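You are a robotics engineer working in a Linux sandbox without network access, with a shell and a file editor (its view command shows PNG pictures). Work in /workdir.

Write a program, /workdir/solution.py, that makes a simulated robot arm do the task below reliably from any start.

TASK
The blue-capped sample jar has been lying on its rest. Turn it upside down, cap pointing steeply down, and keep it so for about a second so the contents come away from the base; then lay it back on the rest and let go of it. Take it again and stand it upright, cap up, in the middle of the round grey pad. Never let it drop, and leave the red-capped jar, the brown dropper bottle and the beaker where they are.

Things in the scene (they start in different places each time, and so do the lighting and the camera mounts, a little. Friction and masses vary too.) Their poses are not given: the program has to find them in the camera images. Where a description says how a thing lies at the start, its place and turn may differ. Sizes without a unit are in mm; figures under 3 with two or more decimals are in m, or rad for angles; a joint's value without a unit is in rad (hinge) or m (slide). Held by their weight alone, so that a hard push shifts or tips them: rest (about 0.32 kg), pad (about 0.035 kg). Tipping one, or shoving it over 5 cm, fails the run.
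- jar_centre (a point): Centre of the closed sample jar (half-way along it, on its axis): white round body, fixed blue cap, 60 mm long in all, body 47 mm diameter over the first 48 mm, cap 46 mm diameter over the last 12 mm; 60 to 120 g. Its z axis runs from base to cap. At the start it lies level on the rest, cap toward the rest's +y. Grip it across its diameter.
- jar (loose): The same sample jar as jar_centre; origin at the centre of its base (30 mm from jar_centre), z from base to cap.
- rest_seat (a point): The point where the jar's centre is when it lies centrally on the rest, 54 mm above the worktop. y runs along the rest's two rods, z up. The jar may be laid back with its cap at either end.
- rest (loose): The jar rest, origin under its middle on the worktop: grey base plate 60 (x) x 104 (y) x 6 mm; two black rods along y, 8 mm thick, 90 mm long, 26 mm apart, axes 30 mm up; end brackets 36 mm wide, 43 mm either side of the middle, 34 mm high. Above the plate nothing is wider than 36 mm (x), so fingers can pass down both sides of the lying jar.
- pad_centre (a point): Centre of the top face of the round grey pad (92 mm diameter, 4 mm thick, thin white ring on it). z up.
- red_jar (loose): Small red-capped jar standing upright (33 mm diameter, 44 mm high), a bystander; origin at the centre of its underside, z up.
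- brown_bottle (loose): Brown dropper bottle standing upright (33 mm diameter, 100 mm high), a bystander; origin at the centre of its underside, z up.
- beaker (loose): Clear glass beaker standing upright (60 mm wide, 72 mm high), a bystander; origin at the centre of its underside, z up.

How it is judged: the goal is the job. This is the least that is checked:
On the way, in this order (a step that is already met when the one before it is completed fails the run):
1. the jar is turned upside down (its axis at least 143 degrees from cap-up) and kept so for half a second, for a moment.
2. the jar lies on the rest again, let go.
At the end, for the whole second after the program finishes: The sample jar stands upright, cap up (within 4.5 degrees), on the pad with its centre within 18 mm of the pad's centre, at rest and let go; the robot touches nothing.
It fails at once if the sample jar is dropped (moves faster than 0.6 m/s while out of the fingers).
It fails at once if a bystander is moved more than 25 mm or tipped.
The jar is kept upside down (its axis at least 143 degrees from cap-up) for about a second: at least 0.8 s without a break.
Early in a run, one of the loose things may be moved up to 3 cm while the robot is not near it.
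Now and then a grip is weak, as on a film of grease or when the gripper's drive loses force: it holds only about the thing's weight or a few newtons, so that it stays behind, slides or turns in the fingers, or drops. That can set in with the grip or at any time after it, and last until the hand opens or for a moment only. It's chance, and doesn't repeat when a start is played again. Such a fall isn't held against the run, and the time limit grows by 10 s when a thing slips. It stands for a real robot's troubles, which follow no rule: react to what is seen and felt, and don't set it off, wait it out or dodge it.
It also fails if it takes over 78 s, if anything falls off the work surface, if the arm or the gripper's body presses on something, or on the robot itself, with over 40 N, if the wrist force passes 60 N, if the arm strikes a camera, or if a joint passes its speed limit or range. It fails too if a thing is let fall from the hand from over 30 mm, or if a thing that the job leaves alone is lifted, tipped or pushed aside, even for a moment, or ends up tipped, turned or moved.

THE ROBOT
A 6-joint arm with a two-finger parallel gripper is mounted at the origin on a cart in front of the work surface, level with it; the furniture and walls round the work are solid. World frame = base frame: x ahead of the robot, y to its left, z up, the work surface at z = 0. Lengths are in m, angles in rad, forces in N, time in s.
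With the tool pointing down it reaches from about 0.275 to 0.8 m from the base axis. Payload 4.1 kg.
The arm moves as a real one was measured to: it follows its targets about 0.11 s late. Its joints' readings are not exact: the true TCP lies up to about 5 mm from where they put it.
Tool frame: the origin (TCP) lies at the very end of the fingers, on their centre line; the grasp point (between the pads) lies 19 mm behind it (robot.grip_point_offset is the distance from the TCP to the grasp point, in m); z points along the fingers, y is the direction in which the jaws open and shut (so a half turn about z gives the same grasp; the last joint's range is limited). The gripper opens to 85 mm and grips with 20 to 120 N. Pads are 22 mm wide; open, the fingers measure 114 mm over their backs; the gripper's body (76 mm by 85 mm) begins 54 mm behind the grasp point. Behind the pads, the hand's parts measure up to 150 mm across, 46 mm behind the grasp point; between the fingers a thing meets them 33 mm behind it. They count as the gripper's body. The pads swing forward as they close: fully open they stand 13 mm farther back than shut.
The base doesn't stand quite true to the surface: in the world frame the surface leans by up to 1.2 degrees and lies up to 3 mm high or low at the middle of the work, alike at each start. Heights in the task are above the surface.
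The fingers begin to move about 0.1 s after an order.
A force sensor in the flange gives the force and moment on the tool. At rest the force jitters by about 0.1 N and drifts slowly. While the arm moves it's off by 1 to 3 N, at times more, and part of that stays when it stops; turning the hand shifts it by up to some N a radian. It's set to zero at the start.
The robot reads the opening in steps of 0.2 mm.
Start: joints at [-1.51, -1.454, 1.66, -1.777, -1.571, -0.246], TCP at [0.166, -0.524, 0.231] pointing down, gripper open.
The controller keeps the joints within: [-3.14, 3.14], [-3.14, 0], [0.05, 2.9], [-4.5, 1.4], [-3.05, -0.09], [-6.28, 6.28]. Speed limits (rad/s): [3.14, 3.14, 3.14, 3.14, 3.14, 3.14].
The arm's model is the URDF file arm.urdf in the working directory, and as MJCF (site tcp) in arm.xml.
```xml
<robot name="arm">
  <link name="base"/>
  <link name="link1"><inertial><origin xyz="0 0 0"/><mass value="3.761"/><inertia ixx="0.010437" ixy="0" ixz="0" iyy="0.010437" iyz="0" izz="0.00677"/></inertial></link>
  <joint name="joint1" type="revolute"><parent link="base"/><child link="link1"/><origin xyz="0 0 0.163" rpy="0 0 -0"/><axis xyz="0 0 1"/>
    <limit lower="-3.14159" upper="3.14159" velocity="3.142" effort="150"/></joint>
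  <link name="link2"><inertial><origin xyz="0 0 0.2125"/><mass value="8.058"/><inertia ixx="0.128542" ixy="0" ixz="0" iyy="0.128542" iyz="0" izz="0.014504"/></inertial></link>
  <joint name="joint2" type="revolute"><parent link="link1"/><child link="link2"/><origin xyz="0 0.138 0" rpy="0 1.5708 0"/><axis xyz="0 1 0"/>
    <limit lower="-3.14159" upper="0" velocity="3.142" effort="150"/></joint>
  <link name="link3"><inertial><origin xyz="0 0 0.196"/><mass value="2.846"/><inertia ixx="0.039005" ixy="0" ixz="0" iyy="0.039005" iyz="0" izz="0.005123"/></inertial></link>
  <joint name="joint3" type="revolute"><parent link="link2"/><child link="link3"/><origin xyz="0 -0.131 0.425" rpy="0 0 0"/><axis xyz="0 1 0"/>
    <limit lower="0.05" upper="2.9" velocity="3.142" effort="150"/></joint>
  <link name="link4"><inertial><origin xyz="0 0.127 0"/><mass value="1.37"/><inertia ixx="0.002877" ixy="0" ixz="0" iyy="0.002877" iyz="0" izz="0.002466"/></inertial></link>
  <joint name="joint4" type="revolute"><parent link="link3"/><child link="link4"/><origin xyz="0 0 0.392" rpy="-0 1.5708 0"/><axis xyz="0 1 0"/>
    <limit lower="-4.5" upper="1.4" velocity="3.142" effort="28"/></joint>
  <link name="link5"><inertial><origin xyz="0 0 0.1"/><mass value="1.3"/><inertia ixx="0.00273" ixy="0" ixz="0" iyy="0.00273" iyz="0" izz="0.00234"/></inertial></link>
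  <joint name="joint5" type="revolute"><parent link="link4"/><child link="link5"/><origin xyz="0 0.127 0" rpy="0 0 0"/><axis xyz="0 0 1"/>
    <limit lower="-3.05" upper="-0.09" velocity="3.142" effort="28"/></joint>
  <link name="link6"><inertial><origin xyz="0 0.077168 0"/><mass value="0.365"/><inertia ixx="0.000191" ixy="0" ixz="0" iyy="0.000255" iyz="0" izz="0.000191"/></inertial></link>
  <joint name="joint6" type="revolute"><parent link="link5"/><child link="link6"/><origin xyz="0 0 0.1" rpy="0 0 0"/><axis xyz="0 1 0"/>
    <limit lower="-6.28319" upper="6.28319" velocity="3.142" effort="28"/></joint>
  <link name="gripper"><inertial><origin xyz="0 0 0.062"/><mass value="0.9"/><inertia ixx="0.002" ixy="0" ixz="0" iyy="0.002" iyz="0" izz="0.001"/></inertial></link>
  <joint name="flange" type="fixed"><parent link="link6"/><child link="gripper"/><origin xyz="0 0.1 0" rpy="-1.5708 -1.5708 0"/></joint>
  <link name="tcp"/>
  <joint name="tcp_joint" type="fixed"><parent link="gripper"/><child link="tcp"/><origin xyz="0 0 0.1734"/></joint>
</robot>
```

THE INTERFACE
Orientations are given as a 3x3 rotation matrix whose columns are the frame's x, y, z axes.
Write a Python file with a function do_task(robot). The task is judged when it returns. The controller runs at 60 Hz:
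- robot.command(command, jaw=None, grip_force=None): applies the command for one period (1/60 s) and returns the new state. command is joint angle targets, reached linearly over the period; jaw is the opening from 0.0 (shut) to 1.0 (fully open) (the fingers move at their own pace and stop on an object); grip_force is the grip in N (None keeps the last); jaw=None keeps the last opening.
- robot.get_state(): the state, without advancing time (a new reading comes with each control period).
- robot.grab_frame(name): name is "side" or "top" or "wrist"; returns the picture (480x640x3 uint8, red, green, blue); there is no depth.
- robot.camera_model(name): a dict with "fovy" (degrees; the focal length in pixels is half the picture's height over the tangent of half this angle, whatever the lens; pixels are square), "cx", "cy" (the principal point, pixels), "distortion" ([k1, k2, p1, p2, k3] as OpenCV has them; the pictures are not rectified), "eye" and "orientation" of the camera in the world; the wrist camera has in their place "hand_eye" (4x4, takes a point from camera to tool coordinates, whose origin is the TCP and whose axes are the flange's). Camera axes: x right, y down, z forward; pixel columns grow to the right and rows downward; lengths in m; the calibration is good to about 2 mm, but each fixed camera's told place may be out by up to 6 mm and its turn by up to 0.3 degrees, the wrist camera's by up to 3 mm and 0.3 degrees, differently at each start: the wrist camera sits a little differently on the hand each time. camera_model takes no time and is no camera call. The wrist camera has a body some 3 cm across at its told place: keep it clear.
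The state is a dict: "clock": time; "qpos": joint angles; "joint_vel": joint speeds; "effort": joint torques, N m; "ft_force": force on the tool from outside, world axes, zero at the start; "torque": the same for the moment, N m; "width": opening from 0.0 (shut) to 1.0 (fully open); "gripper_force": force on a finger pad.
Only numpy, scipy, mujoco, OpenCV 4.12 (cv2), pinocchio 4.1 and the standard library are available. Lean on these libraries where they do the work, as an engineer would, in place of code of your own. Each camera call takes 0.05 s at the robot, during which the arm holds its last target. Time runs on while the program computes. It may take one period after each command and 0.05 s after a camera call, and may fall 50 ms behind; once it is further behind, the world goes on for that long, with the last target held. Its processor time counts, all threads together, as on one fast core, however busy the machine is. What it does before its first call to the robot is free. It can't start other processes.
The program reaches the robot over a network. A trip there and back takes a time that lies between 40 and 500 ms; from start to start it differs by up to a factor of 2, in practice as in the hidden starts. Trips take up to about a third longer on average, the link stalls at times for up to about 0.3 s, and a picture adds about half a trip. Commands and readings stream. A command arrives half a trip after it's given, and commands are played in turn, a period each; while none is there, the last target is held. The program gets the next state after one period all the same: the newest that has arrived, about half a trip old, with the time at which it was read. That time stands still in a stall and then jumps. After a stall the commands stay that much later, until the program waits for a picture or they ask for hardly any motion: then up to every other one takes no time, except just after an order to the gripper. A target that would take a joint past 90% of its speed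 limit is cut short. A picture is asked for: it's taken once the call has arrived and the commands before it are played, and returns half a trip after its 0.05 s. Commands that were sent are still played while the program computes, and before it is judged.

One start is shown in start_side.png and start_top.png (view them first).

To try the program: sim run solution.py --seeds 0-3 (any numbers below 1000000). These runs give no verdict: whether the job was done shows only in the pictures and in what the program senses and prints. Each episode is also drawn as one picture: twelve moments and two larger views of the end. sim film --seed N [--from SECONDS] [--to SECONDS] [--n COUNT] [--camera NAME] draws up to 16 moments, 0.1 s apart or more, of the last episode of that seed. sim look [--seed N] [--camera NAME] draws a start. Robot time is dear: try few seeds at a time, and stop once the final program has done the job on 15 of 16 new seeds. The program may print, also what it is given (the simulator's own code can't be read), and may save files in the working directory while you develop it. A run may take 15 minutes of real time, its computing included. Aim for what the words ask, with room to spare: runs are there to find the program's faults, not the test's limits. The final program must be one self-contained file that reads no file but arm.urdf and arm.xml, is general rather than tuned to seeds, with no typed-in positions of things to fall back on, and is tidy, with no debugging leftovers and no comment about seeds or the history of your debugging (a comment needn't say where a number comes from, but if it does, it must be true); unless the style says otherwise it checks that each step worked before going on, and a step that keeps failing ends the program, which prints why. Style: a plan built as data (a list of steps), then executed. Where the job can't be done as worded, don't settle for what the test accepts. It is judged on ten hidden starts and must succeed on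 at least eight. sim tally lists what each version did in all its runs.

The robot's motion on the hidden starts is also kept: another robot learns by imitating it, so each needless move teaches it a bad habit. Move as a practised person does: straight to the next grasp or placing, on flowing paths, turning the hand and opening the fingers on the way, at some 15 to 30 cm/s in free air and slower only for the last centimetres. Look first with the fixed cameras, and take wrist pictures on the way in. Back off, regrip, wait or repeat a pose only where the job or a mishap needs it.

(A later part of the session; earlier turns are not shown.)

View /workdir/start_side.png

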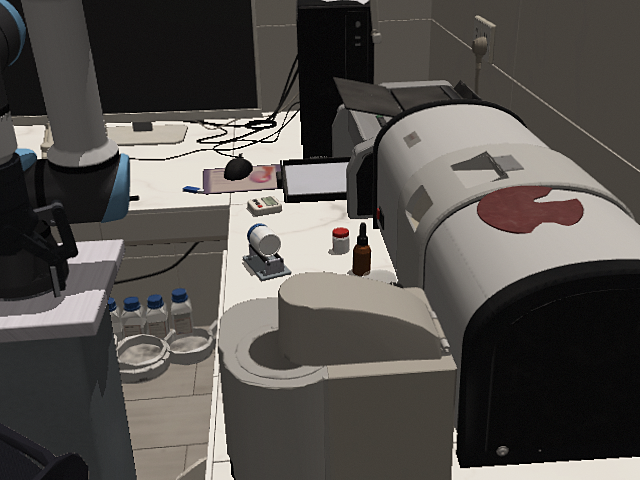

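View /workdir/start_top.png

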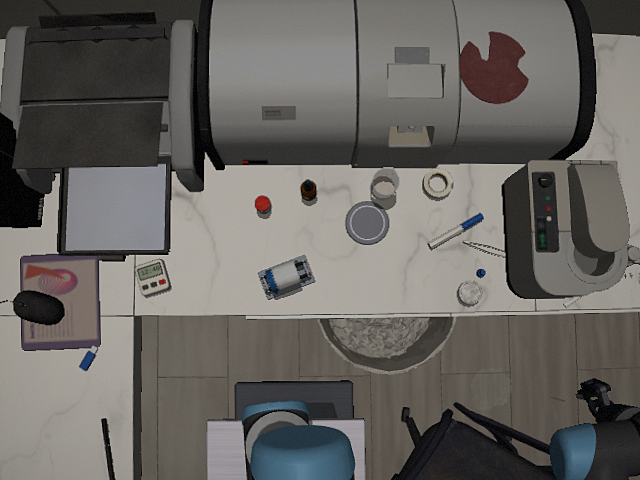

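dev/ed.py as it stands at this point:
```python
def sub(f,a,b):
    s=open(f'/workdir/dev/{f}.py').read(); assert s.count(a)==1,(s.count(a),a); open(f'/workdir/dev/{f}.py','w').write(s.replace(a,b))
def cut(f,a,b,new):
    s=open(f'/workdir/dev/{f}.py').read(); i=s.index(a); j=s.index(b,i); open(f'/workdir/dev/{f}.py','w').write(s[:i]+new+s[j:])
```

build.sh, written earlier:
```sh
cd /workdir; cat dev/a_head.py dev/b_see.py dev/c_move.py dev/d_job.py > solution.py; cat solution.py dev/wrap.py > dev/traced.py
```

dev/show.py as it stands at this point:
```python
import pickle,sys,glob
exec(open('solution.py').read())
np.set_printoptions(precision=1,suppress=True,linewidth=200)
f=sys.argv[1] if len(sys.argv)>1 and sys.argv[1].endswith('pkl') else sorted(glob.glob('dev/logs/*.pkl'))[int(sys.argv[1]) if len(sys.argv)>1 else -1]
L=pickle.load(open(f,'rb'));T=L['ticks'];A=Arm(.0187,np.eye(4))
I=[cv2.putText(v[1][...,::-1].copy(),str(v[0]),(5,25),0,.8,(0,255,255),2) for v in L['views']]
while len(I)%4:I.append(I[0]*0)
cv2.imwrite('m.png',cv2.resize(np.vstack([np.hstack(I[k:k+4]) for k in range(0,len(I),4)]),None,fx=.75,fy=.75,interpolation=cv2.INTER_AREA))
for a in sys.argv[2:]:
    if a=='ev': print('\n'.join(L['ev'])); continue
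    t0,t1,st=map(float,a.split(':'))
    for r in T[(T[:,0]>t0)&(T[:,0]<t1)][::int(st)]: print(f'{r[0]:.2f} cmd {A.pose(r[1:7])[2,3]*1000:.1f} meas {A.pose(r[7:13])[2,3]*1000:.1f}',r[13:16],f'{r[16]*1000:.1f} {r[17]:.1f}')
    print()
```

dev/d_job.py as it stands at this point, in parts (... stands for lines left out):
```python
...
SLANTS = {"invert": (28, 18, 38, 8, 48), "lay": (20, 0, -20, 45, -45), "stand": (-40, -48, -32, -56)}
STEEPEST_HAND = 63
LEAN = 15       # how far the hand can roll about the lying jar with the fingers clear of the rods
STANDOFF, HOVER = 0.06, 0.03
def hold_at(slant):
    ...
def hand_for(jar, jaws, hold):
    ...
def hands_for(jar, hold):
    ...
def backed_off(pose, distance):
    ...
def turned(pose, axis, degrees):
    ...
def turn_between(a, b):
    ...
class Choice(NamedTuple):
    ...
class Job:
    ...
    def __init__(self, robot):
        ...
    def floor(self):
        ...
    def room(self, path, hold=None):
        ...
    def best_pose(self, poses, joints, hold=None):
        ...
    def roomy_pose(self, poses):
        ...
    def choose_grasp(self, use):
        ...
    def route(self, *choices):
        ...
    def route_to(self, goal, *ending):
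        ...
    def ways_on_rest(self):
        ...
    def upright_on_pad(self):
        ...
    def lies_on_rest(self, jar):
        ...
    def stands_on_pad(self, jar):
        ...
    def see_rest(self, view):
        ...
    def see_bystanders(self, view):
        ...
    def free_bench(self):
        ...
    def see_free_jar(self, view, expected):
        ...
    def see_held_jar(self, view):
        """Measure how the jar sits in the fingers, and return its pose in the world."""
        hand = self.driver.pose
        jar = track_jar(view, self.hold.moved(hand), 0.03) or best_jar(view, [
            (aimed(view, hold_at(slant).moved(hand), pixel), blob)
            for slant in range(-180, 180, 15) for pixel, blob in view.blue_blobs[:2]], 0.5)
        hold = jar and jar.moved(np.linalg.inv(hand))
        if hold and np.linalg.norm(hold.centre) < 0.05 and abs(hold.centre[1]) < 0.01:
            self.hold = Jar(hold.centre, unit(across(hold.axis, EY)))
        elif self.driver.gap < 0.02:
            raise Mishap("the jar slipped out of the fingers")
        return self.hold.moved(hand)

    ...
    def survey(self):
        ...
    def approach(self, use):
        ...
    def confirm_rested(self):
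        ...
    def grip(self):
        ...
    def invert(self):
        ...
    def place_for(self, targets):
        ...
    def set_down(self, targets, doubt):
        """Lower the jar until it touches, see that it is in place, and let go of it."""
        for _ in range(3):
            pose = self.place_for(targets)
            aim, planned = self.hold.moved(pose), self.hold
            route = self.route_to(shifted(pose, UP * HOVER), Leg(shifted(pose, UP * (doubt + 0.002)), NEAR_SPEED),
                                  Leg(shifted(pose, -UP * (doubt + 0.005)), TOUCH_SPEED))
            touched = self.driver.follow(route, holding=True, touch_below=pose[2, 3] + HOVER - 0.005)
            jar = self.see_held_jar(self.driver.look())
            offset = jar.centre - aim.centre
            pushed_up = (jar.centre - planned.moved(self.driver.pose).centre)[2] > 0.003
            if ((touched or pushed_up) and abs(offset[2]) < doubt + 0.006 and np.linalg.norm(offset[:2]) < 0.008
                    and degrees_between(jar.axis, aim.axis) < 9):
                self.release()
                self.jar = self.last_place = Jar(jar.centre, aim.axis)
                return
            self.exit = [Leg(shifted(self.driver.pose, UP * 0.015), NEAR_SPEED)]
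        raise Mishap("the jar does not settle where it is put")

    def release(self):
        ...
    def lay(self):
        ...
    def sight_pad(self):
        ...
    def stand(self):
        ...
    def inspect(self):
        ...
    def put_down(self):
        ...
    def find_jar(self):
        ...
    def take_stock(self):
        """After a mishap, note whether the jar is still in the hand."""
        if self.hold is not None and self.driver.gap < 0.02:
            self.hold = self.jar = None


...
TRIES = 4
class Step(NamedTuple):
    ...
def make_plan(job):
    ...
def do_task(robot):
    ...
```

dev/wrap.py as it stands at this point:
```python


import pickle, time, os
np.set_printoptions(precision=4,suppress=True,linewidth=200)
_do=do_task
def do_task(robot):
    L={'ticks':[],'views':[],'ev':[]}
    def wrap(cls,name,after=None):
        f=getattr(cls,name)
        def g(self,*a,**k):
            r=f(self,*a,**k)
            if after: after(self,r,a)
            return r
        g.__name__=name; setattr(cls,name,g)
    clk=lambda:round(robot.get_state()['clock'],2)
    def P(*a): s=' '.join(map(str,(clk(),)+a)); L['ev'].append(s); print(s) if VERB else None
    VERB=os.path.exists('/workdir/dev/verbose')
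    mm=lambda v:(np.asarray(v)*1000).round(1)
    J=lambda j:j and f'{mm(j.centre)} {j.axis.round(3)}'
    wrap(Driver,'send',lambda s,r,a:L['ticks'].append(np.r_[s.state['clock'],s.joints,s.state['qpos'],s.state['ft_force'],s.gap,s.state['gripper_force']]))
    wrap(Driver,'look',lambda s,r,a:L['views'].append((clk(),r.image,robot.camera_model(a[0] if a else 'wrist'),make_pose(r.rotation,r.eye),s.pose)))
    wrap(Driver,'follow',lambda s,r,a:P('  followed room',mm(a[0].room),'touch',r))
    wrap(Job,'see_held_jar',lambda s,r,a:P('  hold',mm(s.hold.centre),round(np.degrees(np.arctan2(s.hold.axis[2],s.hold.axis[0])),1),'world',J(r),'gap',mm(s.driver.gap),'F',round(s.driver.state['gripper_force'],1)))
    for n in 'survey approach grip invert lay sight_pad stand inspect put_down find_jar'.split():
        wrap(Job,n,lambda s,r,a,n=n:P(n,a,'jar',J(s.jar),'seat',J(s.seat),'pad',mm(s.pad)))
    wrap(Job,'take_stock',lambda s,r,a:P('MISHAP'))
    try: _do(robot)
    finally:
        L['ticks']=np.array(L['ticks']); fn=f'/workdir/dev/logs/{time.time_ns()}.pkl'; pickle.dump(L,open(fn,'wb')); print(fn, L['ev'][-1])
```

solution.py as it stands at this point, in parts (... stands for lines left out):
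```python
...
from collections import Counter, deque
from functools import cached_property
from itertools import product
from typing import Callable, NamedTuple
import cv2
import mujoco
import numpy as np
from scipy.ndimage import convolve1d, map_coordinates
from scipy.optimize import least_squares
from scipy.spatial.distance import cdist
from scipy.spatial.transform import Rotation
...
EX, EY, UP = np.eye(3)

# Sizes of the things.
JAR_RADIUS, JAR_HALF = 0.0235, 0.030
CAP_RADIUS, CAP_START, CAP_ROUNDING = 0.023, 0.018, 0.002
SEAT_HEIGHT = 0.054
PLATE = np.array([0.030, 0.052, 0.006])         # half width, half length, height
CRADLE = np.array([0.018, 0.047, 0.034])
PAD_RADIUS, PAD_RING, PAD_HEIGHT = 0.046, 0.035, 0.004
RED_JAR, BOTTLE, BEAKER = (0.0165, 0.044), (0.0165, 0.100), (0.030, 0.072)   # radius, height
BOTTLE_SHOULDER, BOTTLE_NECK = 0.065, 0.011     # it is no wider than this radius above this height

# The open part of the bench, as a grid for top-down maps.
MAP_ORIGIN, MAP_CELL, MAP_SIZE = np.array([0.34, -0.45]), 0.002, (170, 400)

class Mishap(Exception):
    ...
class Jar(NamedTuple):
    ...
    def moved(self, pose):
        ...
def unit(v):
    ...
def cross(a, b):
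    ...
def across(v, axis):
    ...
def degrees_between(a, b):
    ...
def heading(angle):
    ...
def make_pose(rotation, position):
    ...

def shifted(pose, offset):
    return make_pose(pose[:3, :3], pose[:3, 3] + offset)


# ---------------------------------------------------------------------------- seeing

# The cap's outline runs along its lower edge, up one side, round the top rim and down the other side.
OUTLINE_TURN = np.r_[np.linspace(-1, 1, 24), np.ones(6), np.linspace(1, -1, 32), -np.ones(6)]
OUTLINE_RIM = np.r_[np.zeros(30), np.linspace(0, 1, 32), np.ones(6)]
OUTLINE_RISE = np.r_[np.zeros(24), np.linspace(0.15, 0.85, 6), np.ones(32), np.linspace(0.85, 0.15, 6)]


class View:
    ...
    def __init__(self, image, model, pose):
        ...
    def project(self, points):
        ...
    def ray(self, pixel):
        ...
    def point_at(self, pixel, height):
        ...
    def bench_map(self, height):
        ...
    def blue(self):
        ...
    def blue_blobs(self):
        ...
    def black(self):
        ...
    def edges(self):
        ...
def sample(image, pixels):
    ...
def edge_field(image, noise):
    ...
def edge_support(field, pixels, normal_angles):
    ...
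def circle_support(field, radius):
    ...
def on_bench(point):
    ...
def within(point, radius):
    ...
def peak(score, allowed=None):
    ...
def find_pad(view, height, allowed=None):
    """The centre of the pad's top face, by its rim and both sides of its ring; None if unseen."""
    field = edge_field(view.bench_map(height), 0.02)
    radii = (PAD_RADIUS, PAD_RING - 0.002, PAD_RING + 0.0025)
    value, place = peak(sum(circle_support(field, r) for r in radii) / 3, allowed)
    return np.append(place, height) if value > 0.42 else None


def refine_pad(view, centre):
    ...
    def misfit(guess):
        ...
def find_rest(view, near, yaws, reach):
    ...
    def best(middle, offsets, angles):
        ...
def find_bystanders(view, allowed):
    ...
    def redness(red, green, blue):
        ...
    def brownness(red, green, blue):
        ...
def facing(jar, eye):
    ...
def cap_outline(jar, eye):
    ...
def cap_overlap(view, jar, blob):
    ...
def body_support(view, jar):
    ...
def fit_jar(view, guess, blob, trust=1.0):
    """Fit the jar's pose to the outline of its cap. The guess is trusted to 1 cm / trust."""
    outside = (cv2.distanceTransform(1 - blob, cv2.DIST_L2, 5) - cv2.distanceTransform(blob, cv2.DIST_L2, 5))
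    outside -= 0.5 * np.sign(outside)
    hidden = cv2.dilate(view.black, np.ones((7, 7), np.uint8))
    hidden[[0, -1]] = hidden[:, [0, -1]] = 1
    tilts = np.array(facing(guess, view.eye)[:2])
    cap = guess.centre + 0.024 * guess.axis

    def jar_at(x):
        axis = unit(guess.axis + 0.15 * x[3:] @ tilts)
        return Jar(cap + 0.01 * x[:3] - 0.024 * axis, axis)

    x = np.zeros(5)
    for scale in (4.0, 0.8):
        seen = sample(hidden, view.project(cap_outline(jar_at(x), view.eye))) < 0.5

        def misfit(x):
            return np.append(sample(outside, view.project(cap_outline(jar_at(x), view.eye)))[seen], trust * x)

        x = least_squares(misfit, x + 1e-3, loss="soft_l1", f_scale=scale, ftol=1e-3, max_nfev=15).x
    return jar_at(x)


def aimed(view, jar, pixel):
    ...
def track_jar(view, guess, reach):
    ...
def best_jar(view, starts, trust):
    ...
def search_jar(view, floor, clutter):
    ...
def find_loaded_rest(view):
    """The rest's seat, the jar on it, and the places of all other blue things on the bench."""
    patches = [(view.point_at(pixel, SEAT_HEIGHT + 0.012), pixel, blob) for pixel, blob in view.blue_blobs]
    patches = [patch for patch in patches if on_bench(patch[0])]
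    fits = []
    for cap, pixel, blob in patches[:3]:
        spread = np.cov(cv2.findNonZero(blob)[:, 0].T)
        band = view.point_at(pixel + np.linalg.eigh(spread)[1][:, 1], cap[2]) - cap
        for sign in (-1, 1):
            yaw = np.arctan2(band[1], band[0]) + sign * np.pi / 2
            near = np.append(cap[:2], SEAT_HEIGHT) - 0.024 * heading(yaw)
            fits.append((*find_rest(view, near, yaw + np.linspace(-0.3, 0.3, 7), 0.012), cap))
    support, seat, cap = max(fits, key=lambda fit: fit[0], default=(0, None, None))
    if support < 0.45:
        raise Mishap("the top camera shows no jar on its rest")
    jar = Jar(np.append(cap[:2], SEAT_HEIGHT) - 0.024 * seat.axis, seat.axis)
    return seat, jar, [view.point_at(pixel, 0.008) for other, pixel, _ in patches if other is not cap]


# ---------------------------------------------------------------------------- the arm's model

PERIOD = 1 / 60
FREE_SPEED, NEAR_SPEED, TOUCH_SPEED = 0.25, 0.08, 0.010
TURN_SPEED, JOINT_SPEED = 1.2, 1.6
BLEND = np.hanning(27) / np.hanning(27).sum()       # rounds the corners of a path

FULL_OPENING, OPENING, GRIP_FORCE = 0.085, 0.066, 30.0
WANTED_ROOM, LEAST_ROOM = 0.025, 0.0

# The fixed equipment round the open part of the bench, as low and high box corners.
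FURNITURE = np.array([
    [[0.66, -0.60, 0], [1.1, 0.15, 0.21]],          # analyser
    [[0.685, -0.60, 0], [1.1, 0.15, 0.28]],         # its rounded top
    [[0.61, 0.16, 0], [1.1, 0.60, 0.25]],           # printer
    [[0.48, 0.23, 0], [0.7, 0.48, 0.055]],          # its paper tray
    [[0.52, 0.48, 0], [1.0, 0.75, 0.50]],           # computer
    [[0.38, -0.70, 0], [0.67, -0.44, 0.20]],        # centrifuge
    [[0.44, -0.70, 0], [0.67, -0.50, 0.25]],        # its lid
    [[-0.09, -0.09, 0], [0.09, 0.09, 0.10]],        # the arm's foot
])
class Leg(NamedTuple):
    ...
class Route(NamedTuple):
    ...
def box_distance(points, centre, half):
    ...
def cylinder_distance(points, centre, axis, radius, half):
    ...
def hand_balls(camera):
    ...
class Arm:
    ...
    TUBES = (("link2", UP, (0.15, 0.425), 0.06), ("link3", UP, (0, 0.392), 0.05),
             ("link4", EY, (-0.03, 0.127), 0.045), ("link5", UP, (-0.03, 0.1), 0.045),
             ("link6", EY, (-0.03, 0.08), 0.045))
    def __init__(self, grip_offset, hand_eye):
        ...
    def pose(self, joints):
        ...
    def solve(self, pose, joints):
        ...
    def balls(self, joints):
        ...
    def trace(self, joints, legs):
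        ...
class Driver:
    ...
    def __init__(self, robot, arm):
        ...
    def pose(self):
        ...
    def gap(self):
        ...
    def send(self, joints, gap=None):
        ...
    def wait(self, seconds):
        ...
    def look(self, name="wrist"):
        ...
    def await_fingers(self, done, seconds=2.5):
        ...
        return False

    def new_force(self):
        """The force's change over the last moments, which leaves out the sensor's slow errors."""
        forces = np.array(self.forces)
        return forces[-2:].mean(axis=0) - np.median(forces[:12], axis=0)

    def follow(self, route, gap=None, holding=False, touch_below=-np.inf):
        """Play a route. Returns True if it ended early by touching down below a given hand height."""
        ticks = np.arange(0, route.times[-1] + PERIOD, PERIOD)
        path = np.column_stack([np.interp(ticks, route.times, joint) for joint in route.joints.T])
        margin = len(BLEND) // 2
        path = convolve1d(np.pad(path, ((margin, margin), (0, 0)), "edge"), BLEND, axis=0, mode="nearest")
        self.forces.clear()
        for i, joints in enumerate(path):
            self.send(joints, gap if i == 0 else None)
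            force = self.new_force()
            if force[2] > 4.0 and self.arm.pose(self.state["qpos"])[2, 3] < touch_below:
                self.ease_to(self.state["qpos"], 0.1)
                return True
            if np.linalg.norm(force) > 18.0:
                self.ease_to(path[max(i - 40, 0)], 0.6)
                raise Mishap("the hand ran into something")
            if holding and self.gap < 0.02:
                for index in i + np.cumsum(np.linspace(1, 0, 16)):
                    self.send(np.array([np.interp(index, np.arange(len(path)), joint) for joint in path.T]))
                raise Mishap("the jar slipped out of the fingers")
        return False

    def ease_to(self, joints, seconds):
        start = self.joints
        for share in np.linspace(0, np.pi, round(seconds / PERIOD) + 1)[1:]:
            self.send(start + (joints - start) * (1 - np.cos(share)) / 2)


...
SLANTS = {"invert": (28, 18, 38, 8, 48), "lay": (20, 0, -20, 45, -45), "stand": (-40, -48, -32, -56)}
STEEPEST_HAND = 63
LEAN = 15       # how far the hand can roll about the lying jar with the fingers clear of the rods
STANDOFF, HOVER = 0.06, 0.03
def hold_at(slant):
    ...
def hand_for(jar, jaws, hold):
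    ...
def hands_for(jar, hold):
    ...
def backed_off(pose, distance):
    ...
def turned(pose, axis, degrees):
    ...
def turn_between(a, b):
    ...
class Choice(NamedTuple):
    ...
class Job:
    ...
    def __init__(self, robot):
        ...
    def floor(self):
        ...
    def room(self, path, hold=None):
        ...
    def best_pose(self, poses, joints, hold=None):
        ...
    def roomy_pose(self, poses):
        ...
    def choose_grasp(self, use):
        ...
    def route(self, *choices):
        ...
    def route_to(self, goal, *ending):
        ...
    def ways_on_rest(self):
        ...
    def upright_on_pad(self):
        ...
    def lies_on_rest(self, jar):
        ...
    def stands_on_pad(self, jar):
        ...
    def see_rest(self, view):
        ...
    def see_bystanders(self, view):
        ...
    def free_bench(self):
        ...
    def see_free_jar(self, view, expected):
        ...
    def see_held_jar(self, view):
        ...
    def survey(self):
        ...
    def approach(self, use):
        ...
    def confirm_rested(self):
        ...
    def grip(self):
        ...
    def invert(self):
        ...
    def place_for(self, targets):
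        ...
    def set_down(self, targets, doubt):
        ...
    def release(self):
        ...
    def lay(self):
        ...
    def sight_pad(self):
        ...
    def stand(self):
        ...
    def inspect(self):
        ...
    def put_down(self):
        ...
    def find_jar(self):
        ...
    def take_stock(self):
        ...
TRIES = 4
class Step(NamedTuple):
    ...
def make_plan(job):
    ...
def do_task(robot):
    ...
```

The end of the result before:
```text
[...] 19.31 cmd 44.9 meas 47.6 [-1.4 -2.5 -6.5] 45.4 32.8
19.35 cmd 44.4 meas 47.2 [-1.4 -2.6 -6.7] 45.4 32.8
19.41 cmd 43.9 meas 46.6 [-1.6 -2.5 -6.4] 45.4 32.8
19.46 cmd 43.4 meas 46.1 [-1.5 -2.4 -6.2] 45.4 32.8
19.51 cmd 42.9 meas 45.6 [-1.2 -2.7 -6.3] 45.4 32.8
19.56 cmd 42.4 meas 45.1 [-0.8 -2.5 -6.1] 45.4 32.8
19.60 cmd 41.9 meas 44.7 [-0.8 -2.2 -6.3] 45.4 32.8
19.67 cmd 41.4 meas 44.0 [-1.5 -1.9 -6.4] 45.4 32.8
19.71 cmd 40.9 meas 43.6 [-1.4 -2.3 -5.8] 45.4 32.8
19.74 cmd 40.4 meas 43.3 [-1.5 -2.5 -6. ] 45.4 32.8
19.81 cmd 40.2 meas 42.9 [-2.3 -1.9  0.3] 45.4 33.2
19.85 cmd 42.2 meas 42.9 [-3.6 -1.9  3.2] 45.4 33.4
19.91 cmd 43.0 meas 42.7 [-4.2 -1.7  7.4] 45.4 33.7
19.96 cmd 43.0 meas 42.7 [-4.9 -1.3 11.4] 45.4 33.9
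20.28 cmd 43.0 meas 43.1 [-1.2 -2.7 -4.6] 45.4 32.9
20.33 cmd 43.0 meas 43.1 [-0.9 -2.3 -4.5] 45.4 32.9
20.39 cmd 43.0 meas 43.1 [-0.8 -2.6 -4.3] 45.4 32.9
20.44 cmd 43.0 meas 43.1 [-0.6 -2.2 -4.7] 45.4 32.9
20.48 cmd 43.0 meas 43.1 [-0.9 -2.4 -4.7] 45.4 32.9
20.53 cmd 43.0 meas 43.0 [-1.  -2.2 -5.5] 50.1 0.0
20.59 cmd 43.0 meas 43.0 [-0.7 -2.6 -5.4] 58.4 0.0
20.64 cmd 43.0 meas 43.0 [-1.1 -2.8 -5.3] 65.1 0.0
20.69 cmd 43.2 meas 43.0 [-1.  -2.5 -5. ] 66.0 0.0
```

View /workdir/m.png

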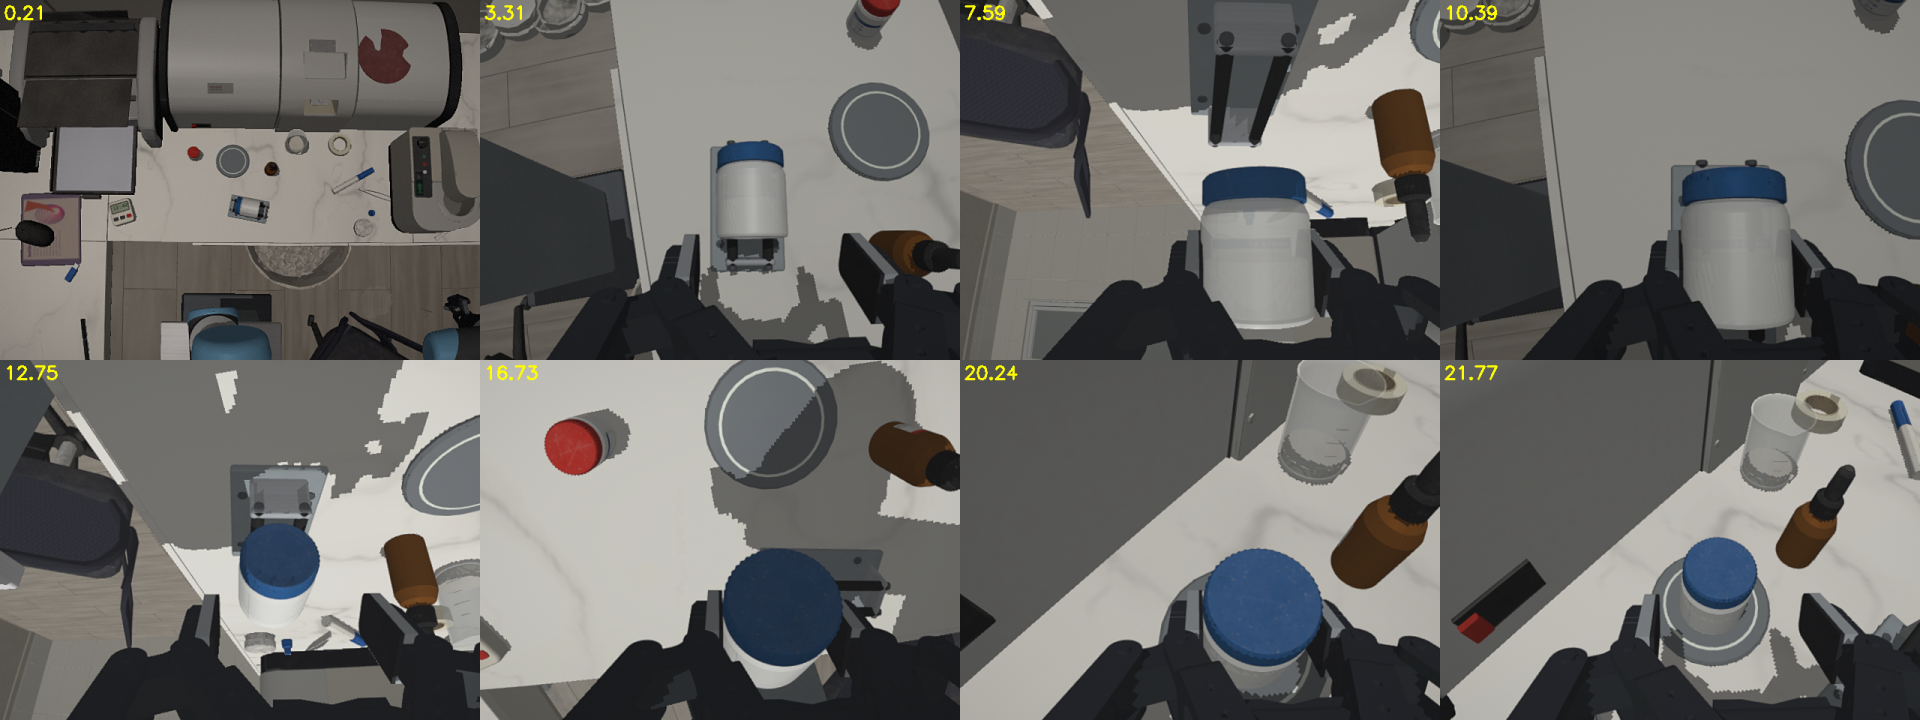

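```bash
cd /workdir; cat > dev/cal.py <<'E'
import pickle,sys,glob
src=open('solution.py').read()
exec(src.replace('outside -= 0.5 * np.sign(outside)','outside -= 0.5 * np.sign(outside) + BIAS'))
np.set_printoptions(precision=1,suppress=True,linewidth=200)
L=pickle.load(open(sorted(glob.glob('dev/logs/*.pkl'))[0],'rb'));V=[View(v[1],v[2],v[3]) for v in L['views']]
for BIAS in (0,.4,.8):
    g=Jar(np.array([.451,-.07,.052]),unit(np.array([.193,.981,0])));p=Jar(np.array([.5827,-.046,.033]),UP)
    print(BIAS,[track_jar(V[i],j,.05).centre*1000 for i,j in((1,g),(3,g),(4,g),(6,p),(7,p))])
for i in (1,5):
    v=V[i];c=refine_pad(v,find_pad(v,.004));print(c*1000)
    sp=np.array([heading(a) for a in np.linspace(0,6.28,90)]);r=np.arange(.030,.050,.0005)
    pr=np.median(sample(v.image[...,1].astype(float),v.project(c+sp[:,None]*r[:,None]).reshape(90,-1,2)),axis=0);print(list(zip((r*1000).round(1).tolist(),pr.round().tolist())))
v=V[1];b=v.blue_blobs[0];c=b[0].astype(int);x=np.flatnonzero(b[1][c[1]]);
for e in (x[0],x[-1]): print(v.image[c[1],e-4:e+5].tolist(),b[1][c[1],e-4:e+5])
E
python dev/cal.py
```

```text
0 [array([451.1, -69.6,  50.2]), array([450.7, -70.2,  54.2]), array([449.8, -75.1,  54.5]), array([582.7, -46.3,  33.8]), array([582.6, -47.8,  30.7])]
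0.4 [array([450.9, -70. ,  52.1]), array([450.6, -70.2,  54.9]), array([449.9, -73.6,  55.4]), array([582.6, -46. ,  34.6]), array([582.1, -46.7,  32.6])]
0.8 [array([450.5, -70.5,  54.4]), array([450.5, -70.2,  55.7]), array([449.9, -72.3,  56.1]), array([582.5, -45.6,  35.2]), array([581.7, -46. ,  34.1])]
[581.5 -30.6   8.3]
[(30.0, 85.0), (30.5, 85.0), (31.0, 85.0), (31.5, 85.0), (32.0, 84.0), (32.5, 83.0), (33.0, 83.0), (33.5, 95.0), (34.0, 124.0), (34.5, 155.0), (35.0, 164.0), (35.5, 155.0), (36.0, 124.0), (36.5, 95.0), (37.0, 84.0), (37.5, 84.0), (38.0, 85.0), (38.5, 85.0), (39.0, 85.0), (39.5, 85.0), (40.0, 85.0), (40.5, 85.0), (41.0, 85.0), (41.5, 85.0), (42.0, 85.0), (42.5, 85.0), (43.0, 84.0), (43.5, 84.0), (44.0, 81.0), (44.5, 77.0), (45.0, 99.0), (45.5, 131.0), (46.0, 149.0), (46.5, 151.0), (47.0, 152.0), (47.5, 154.0), (48.0, 154.0), (48.5, 154.0), (49.0, 155.0), (49.5, 155.0), (50.0, 155.0)]
[582.5 -46.7   8.2]
[(30.0, 108.0), (30.5, 108.0), (31.0, 108.0), (31.5, 107.0), (32.0, 108.0), (32.5, 107.0), (33.0, 106.0), (33.5, 107.0), (34.0, 146.0), (34.5, 196.0), (35.0, 202.0), (35.5, 200.0), (36.0, 158.0), (36.5, 112.0), (37.0, 105.0), (37.5, 107.0), (38.0, 107.0), (38.5, 107.0), (39.0, 106.0), (39.5, 106.0), (40.0, 107.0), (40.5, 106.0), (41.0, 106.0), (41.5, 106.0), (42.0, 106.0), (42.5, 106.0), (43.0, 106.0), (43.5, 105.0), (44.0, 92.0), (44.5, 79.0), (45.0, 89.0), (45.5, 101.0), (46.0, 104.0), (46.5, 105.0), (47.0, 104.0), (47.5, 104.0), (48.0, 104.0), (48.5, 104.0), (49.0, 104.0), (49.5, 104.0), (50.0, 104.0)]
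[[112, 118, 121], [111, 118, 120], [96, 103, 109], [54, 64, 78], [22, 40, 63], [19, 42, 67], [24, 44, 68], [24, 44, 68], [27, 49, 76]] [0 0 0 0 1 1 1 1 1]
[[31, 54, 80], [30, 51, 78], [27, 49, 76], [23, 46, 71], [15, 39, 64], [45, 52, 67], [139, 137, 132], [164, 161, 154], [161, 159, 152]] [1 1 1 1 1 0 0 0 0]
```

```bash
cd /workdir/dev; python - <<'E'
from ed import *
sub('b_see','    outside -= 0.5 * np.sign(outside)\n','    outside -= 0.5 * np.sign(outside) + BLUE_SHRINK\n')
sub('b_see',"# The cap's outline runs","BLUE_SHRINK = 0.8       # pixels by which the blue mask falls short of the cap's edge\n\n# The cap's outline runs")
sub('a_head','0.046, 0.035, 0.004','0.046, 0.0356, 0.004')
sub('b_see','PAD_RING - 0.002, PAD_RING + 0.0025','PAD_RING - 0.0022, PAD_RING + 0.0022')
sub('c_move','0.25, 0.08, 0.010\n','0.25, 0.08, 0.006\nTOUCH_LEAD = 0.002      # how far a target may run ahead of the arm while it feels its way down\n')
sub('c_move','0.066, 30.0','0.066, 25.0')
sub('c_move','''    [[0.61, 0.16, 0], [1.1, 0.60, 0.25]],           # printer
''','''    [[0.612, 0.165, 0], [1.1, 0.60, 0.15]],         # printer
    [[0.63, 0.165, 0], [1.1, 0.60, 0.19]],          # its shoulders
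    [[0.615, 0.21, 0], [1.1, 0.50, 0.25]],          # its flap
''')
cut('c_move','    def follow','    def ease_to','''    def follow(self, route, gap=None, holding=False, slow_below=None):
        """Play a route. With slow_below, a hand height, stop on touching down and return True."""
        ticks = np.arange(0, route.times[-1] + PERIOD, PERIOD)
        path = np.column_stack([np.interp(ticks, route.times, joint) for joint in route.joints.T])
        margin = len(BLEND) // 2
        path = convolve1d(np.pad(path, ((margin, margin), (0, 0)), "edge"), BLEND, axis=0, mode="nearest")
        if slow_below is not None:
            path = np.pad(path, ((0, 30), (0, 0)), "edge")      # time for the last readings to arrive
        self.forces.clear()
        i = 0
        for tick in range(len(path) + 120):
            self.send(path[i], gap if tick == 0 else None)
            force, keep_back = self.new_force(), False
            if slow_below is not None:
                height = self.arm.pose(self.state["qpos"])[2, 3]
                if force[2] > TOUCH_FORCE and height < slow_below + 0.015 and i > len(path) / 4:
                    self.ease_to(self.state["qpos"], 0.07)
                    return True
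                keep_back = self.pose[2, 3] < min(height, slow_below) - TOUCH_LEAD
            if np.linalg.norm(force) > BUMP_FORCE:
                self.ease_to(path[max(i - 40, 0)], 0.6)
                raise Mishap("the hand ran into something")
            if holding and self.gap < EMPTY_GAP:
                for index in i + np.cumsum(np.linspace(1, 0, 16)):
                    self.send(np.array([np.interp(index, np.arange(len(path)), joint) for joint in path.T]))
                raise Mishap("the jar slipped out of the fingers")
            i += not keep_back
            if i == len(path):
                break
        return False

''')
sub('c_move','WANTED_ROOM, LEAST','EMPTY_GAP = 0.02\nTOUCH_FORCE, BUMP_FORCE = 3.5, 18.0\nWANTED_ROOM, LEAST')
s=open('d_job.py').read().replace('self.driver.gap < 0.02','self.driver.gap < EMPTY_GAP');open('d_job.py','w').write(s)
sub('d_job','Leg(shifted(pose, UP * (doubt + 0.002)), NEAR_SPEED)','Leg(shifted(pose, UP * doubt), NEAR_SPEED)')
sub('d_job','touch_below=pose[2, 3] + HOVER - 0.005','slow_below=pose[2, 3] + doubt')
sub('d_job','''            self.hold = Jar(hold.centre, unit(across(hold.axis, EY)))
''','''            axis = unit(across(hold.axis, EY))
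            if np.linalg.norm(hold.centre - self.hold.centre) > 0.003 or degrees_between(axis, self.hold.axis) > 2.5:
                self.hold = Jar(hold.centre, axis)
''')
sub('wrap',"wrap(Driver,'follow',lambda s,r,a:P('  followed room',mm(a[0].room),'touch',r))","""def fo(s,r,a):
        if r: print('   contact at',mm(s.pose[2,3]-s.arm.pose(a[0].joints[-1])[2,3]),'above end')
        P('  followed room',mm(a[0].room),'touch',r)
    wrap(Driver,'follow',fo)""")
E
cd ..; sh dev/build.sh; sim run dev/traced.py --seeds 15-15 | grep -v followed;sim run dev/traced.py --seeds 41-41| grep -v followed; sim run dev/traced.py --seeds 23-23| grep -v followed
```

```text
seed 15: ran (27.92 s, 0.42 s of it while the program computed)
  peaks (forces smoothed over 0.04 s; joint_speed as a share of its limit): {'wrist_N': 12.55, 'joint_speed': 0.46}
  printed:
    0.27 survey () jar [551.7  -1.6  54. ] [0.196 0.981 0.   ] seat [553.1  -4.8  54. ] [0.196 0.981 0.   ] pad [454. -94.   4.]
    3.62 approach ('invert',) jar [554.9  -4.7  47. ] [0.178 0.984 0.   ] seat [553.1  -4.8  54. ] [0.196 0.981 0.   ] pad [454. -94.   4.]
    5.28 grip () jar None seat [553.1  -4.8  54. ] [0.196 0.981 0.   ] pad [454. -94.   4.]
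    8.12   hold [ 3.   2.7 10.3] 25.6 world [537.7  -8.2 133.8] [-0.055  0.208 -0.977] gap 45.5 F 26.9
    8.12 invert () jar None seat [553.1  -4.8  54. ] [0.196 0.981 0.   ] pad [454. -94.   4.]
       contact at 0.3 above end
    12.44   hold [ 6.7 -2.  -2.5] 27.7 world [545.   -5.5  57.9] [ 0.205  0.978 -0.035] gap 45.5 F 26.9
       contact at 10.7 above end
    16.57   hold [ 6.7 -2.  -2.5] 27.7 world [553.1  -4.9  56.7] [-0.196 -0.981  0.   ] gap 45.5 F 27.6
    16.89 lay () jar [553.1  -4.9  56.7] [-0.196 -0.981  0.   ] seat [553.1  -4.8  54. ] [0.196 0.981 0.   ] pad [454. -94.   4.]
    18.87 approach ('stand',) jar [555.5  -1.8  57.5] [-0.208 -0.978  0.   ] seat [554.5 -13.8  57.5] [-0.188 -0.982  0.   ] pad [454. -94.   4.]
    20.36 grip () jar None seat [554.5 -13.8  57.5] [-0.188 -0.982  0.   ] pad [454. -94.   4.]
    21.88   hold [-6.4  0.   9.4] -40.0 world [454.  -59.3 120.9] [ 0.    -0.866  0.5  ] gap 45.4 F 27.9
    21.88 sight_pad () jar None seat [554.5 -13.8  57.5] [-0.188 -0.982  0.   ] pad [475.5 -82.4   3.8]
       contact at 10.5 above end
    25.06   hold [-6.4  0.   9.4] -40.0 world [475.6 -82.5  33.3] [-0.  0.  1.] gap 45.4 F 28.6
    25.37 stand () jar [475.6 -82.5  33.3] [-0.  0.  1.] seat [554.5 -13.8  57.5] [-0.188 -0.982  0.   ] pad [475.5 -82.4   3.8]
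    26.57 inspect () jar [477.7 -81.9  33.4] [-0.006 -0.01   1.   ] seat [554.5 -13.8  57.5] [-0.188 -0.982  0.   ] pad [475.5 -82.4   3.8]
    The jar has been inverted and rested, and stands on the pad.
    /workdir/dev/logs/1799218505294299318.pkl 26.57 inspect () jar [477.7 -81.9  33.4] [-0.006 -0.01   1.   ] seat [554.5 -13.8  57.5] [-0.188 -0.982  0.   ] pad [475.5 -82.4   3.8]
seed 15 drawn, picture: /workdir/pics/film_5_15.png
1 run
seed 41: ran (21.22 s, 0.2 s of it while the program computed)
  peaks (forces smoothed over 0.04 s; joint_speed as a share of its limit): {'wrist_N': 10.96, 'joint_speed': 0.51}
  printed:
    0.22 survey () jar [581.  -35.5  54. ] [-0.372  0.928  0.   ] seat [582.  -37.5  54. ] [-0.372  0.928  0.   ] pad [ 450. -124.    4.]
    3.62 approach ('invert',) jar [584.6 -38.2  59.2] [-0.361  0.932  0.   ] seat [586.6 -41.2  59.2] [-0.361  0.932  0.   ] pad [ 450. -124.    4.]
    5.18 grip () jar None seat [586.6 -41.2  59.2] [-0.361  0.932  0.   ] pad [ 450. -124.    4.]
    7.86   hold [1.8 0.  4.3] 8.0 world [548.5 -39.4 179.2] [-0.159  0.07  -0.985] gap 45.2 F 27.5
    7.86 invert () jar None seat [586.6 -41.2  59.2] [-0.361  0.932  0.   ] pad [ 450. -124.    4.]
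       contact at 8.4 above end
    10.83   hold [1.8 0.  4.3] 8.0 world [586.7 -41.3  59.6] [-0.361  0.932 -0.   ] gap 45.2 F 28.3
    11.12 lay () jar [586.7 -41.3  59.6] [-0.361  0.932 -0.   ] seat [586.6 -41.2  59.2] [-0.361  0.932  0.   ] pad [ 450. -124.    4.]
    12.68 approach ('stand',) jar [585.4 -42.   58.6] [-0.357  0.934  0.   ] seat [586.6 -41.2  59.2] [-0.361  0.932  0.   ] pad [ 450. -124.    4.]
    14.14 grip () jar None seat [586.6 -41.2  59.2] [-0.361  0.932  0.   ] pad [ 450. -124.    4.]
    16.07   hold [-5.8  0.   7.7] -32.0 world [ 428.3 -149.9  122.5] [0.596 0.71  0.375] gap 45.2 F 27.6
    16.12 sight_pad () jar None seat [586.6 -41.2  59.2] [-0.361  0.932  0.   ] pad [ 468.9 -133.2    2.4]
       contact at 15.5 above end
    18.5   hold [-5.8  0.   7.7] -32.0 world [ 469.  -133.3   36.9] [-0. -0.  1.] gap 45.2 F 28.2
    18.78 stand () jar [ 469.  -133.3   36.9] [ 0. -0.  1.] seat [586.6 -41.2  59.2] [-0.361  0.932  0.   ] pad [ 468.9 -133.2    2.4]
    19.88 inspect () jar [ 468.7 -133.1   35.7] [0.01  0.006 1.   ] seat [586.6 -41.2  59.2] [-0.361  0.932  0.   ] pad [ 468.9 -133.2    2.4]
    The jar has been inverted and rested, and stands on the pad.
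    /workdir/dev/logs/1799218552788074943.pkl 19.88 inspect () jar [ 468.7 -133.1   35.7] [0.01  0.006 1.   ] seat [586.6 -41.2  59.2] [-0.361  0.932  0.   ] pad [ 468.9 -133.2    2.4]
seed 41 drawn, picture: /workdir/pics/film_6_41.png
1 run
seed 23: ran (21.91 s, 0.18 s of it while the program computed)
  peaks (forces smoothed over 0.04 s; joint_speed as a share of its limit): {'wrist_N': 19.8, 'joint_speed': 0.41}
  printed:
    0.26 survey () jar [543.8 118.8  54. ] [0.135 0.991 0.   ] seat [546.8 119.7  54. ] [0.135 0.991 0.   ] pad [512. -54.   4.]
    3.94 approach ('invert',) jar [543.8 116.9  61.1] [0.113 0.994 0.   ] seat [544.8 117.9  61.1] [0.132 0.991 0.   ] pad [512. -54.   4.]
    5.53 grip () jar None seat [544.8 117.9  61.1] [0.132 0.991 0.   ] pad [512. -54.   4.]
    7.99   hold [5.4 0.  6.9] 28.0 world [504.8 117.9 161.1] [ 0.035  0.307 -0.951] gap 45.4 F 28.0
    7.99 invert () jar None seat [544.8 117.9  61.1] [0.132 0.991 0.   ] pad [512. -54.   4.]
       contact at 8.5 above end
    10.68   hold [5.4 0.  6.9] 28.0 world [544.8 117.9  61.6] [0.132 0.991 0.   ] gap 45.4 F 28.9
    10.98 lay () jar [544.8 117.9  61.6] [ 0.132  0.991 -0.   ] seat [544.8 117.9  61.1] [0.132 0.991 0.   ] pad [512. -54.   4.]
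    12.78 approach ('stand',) jar [542.9 118.9  61.6] [0.161 0.987 0.   ] seat [544.9 121.9  61.6] [0.121 0.993 0.   ] pad [512. -54.   4.]
    14.32 grip () jar None seat [544.9 121.9  61.6] [0.121 0.993 0.   ] pad [512. -54.   4.]
    16.21   hold [-5.8  0.   7.7] -32.0 world [500.4 -85.8 122.5] [0.317 0.871 0.375] gap 45.2 F 26.4
    16.25 sight_pad () jar None seat [544.9 121.9  61.6] [0.121 0.993 0.   ] pad [521.3 -76.5   4.7]
       contact at 13.0 above end
    19.1   hold [-5.8  0.   7.7] -32.0 world [521.4 -76.5  36.8] [-0. -0.  1.] gap 45.2 F 27.0
    19.4 stand () jar [521.4 -76.5  36.8] [-0. -0.  1.] seat [544.9 121.9  61.6] [0.121 0.993 0.   ] pad [521.3 -76.5   4.7]
    20.54 inspect () jar [521.5 -75.8  35.7] [ 0.004 -0.     1.   ] seat [544.9 121.9  61.6] [0.121 0.993 0.   ] pad [521.3 -76.5   4.7]
    The jar has been inverted and rested, and stands on the pad.
    /workdir/dev/logs/1799218606329542985.pkl 20.54 inspect () jar [521.5 -75.8  35.7] [ 0.004 -0.     1.   ] seat [544.9 121.9  61.6] [0.121 0.993 0.   ] pad [521.3 -76.5   4.7]
seed 23 drawn, picture: /workdir/pics/film_7_23.png
1 run
```

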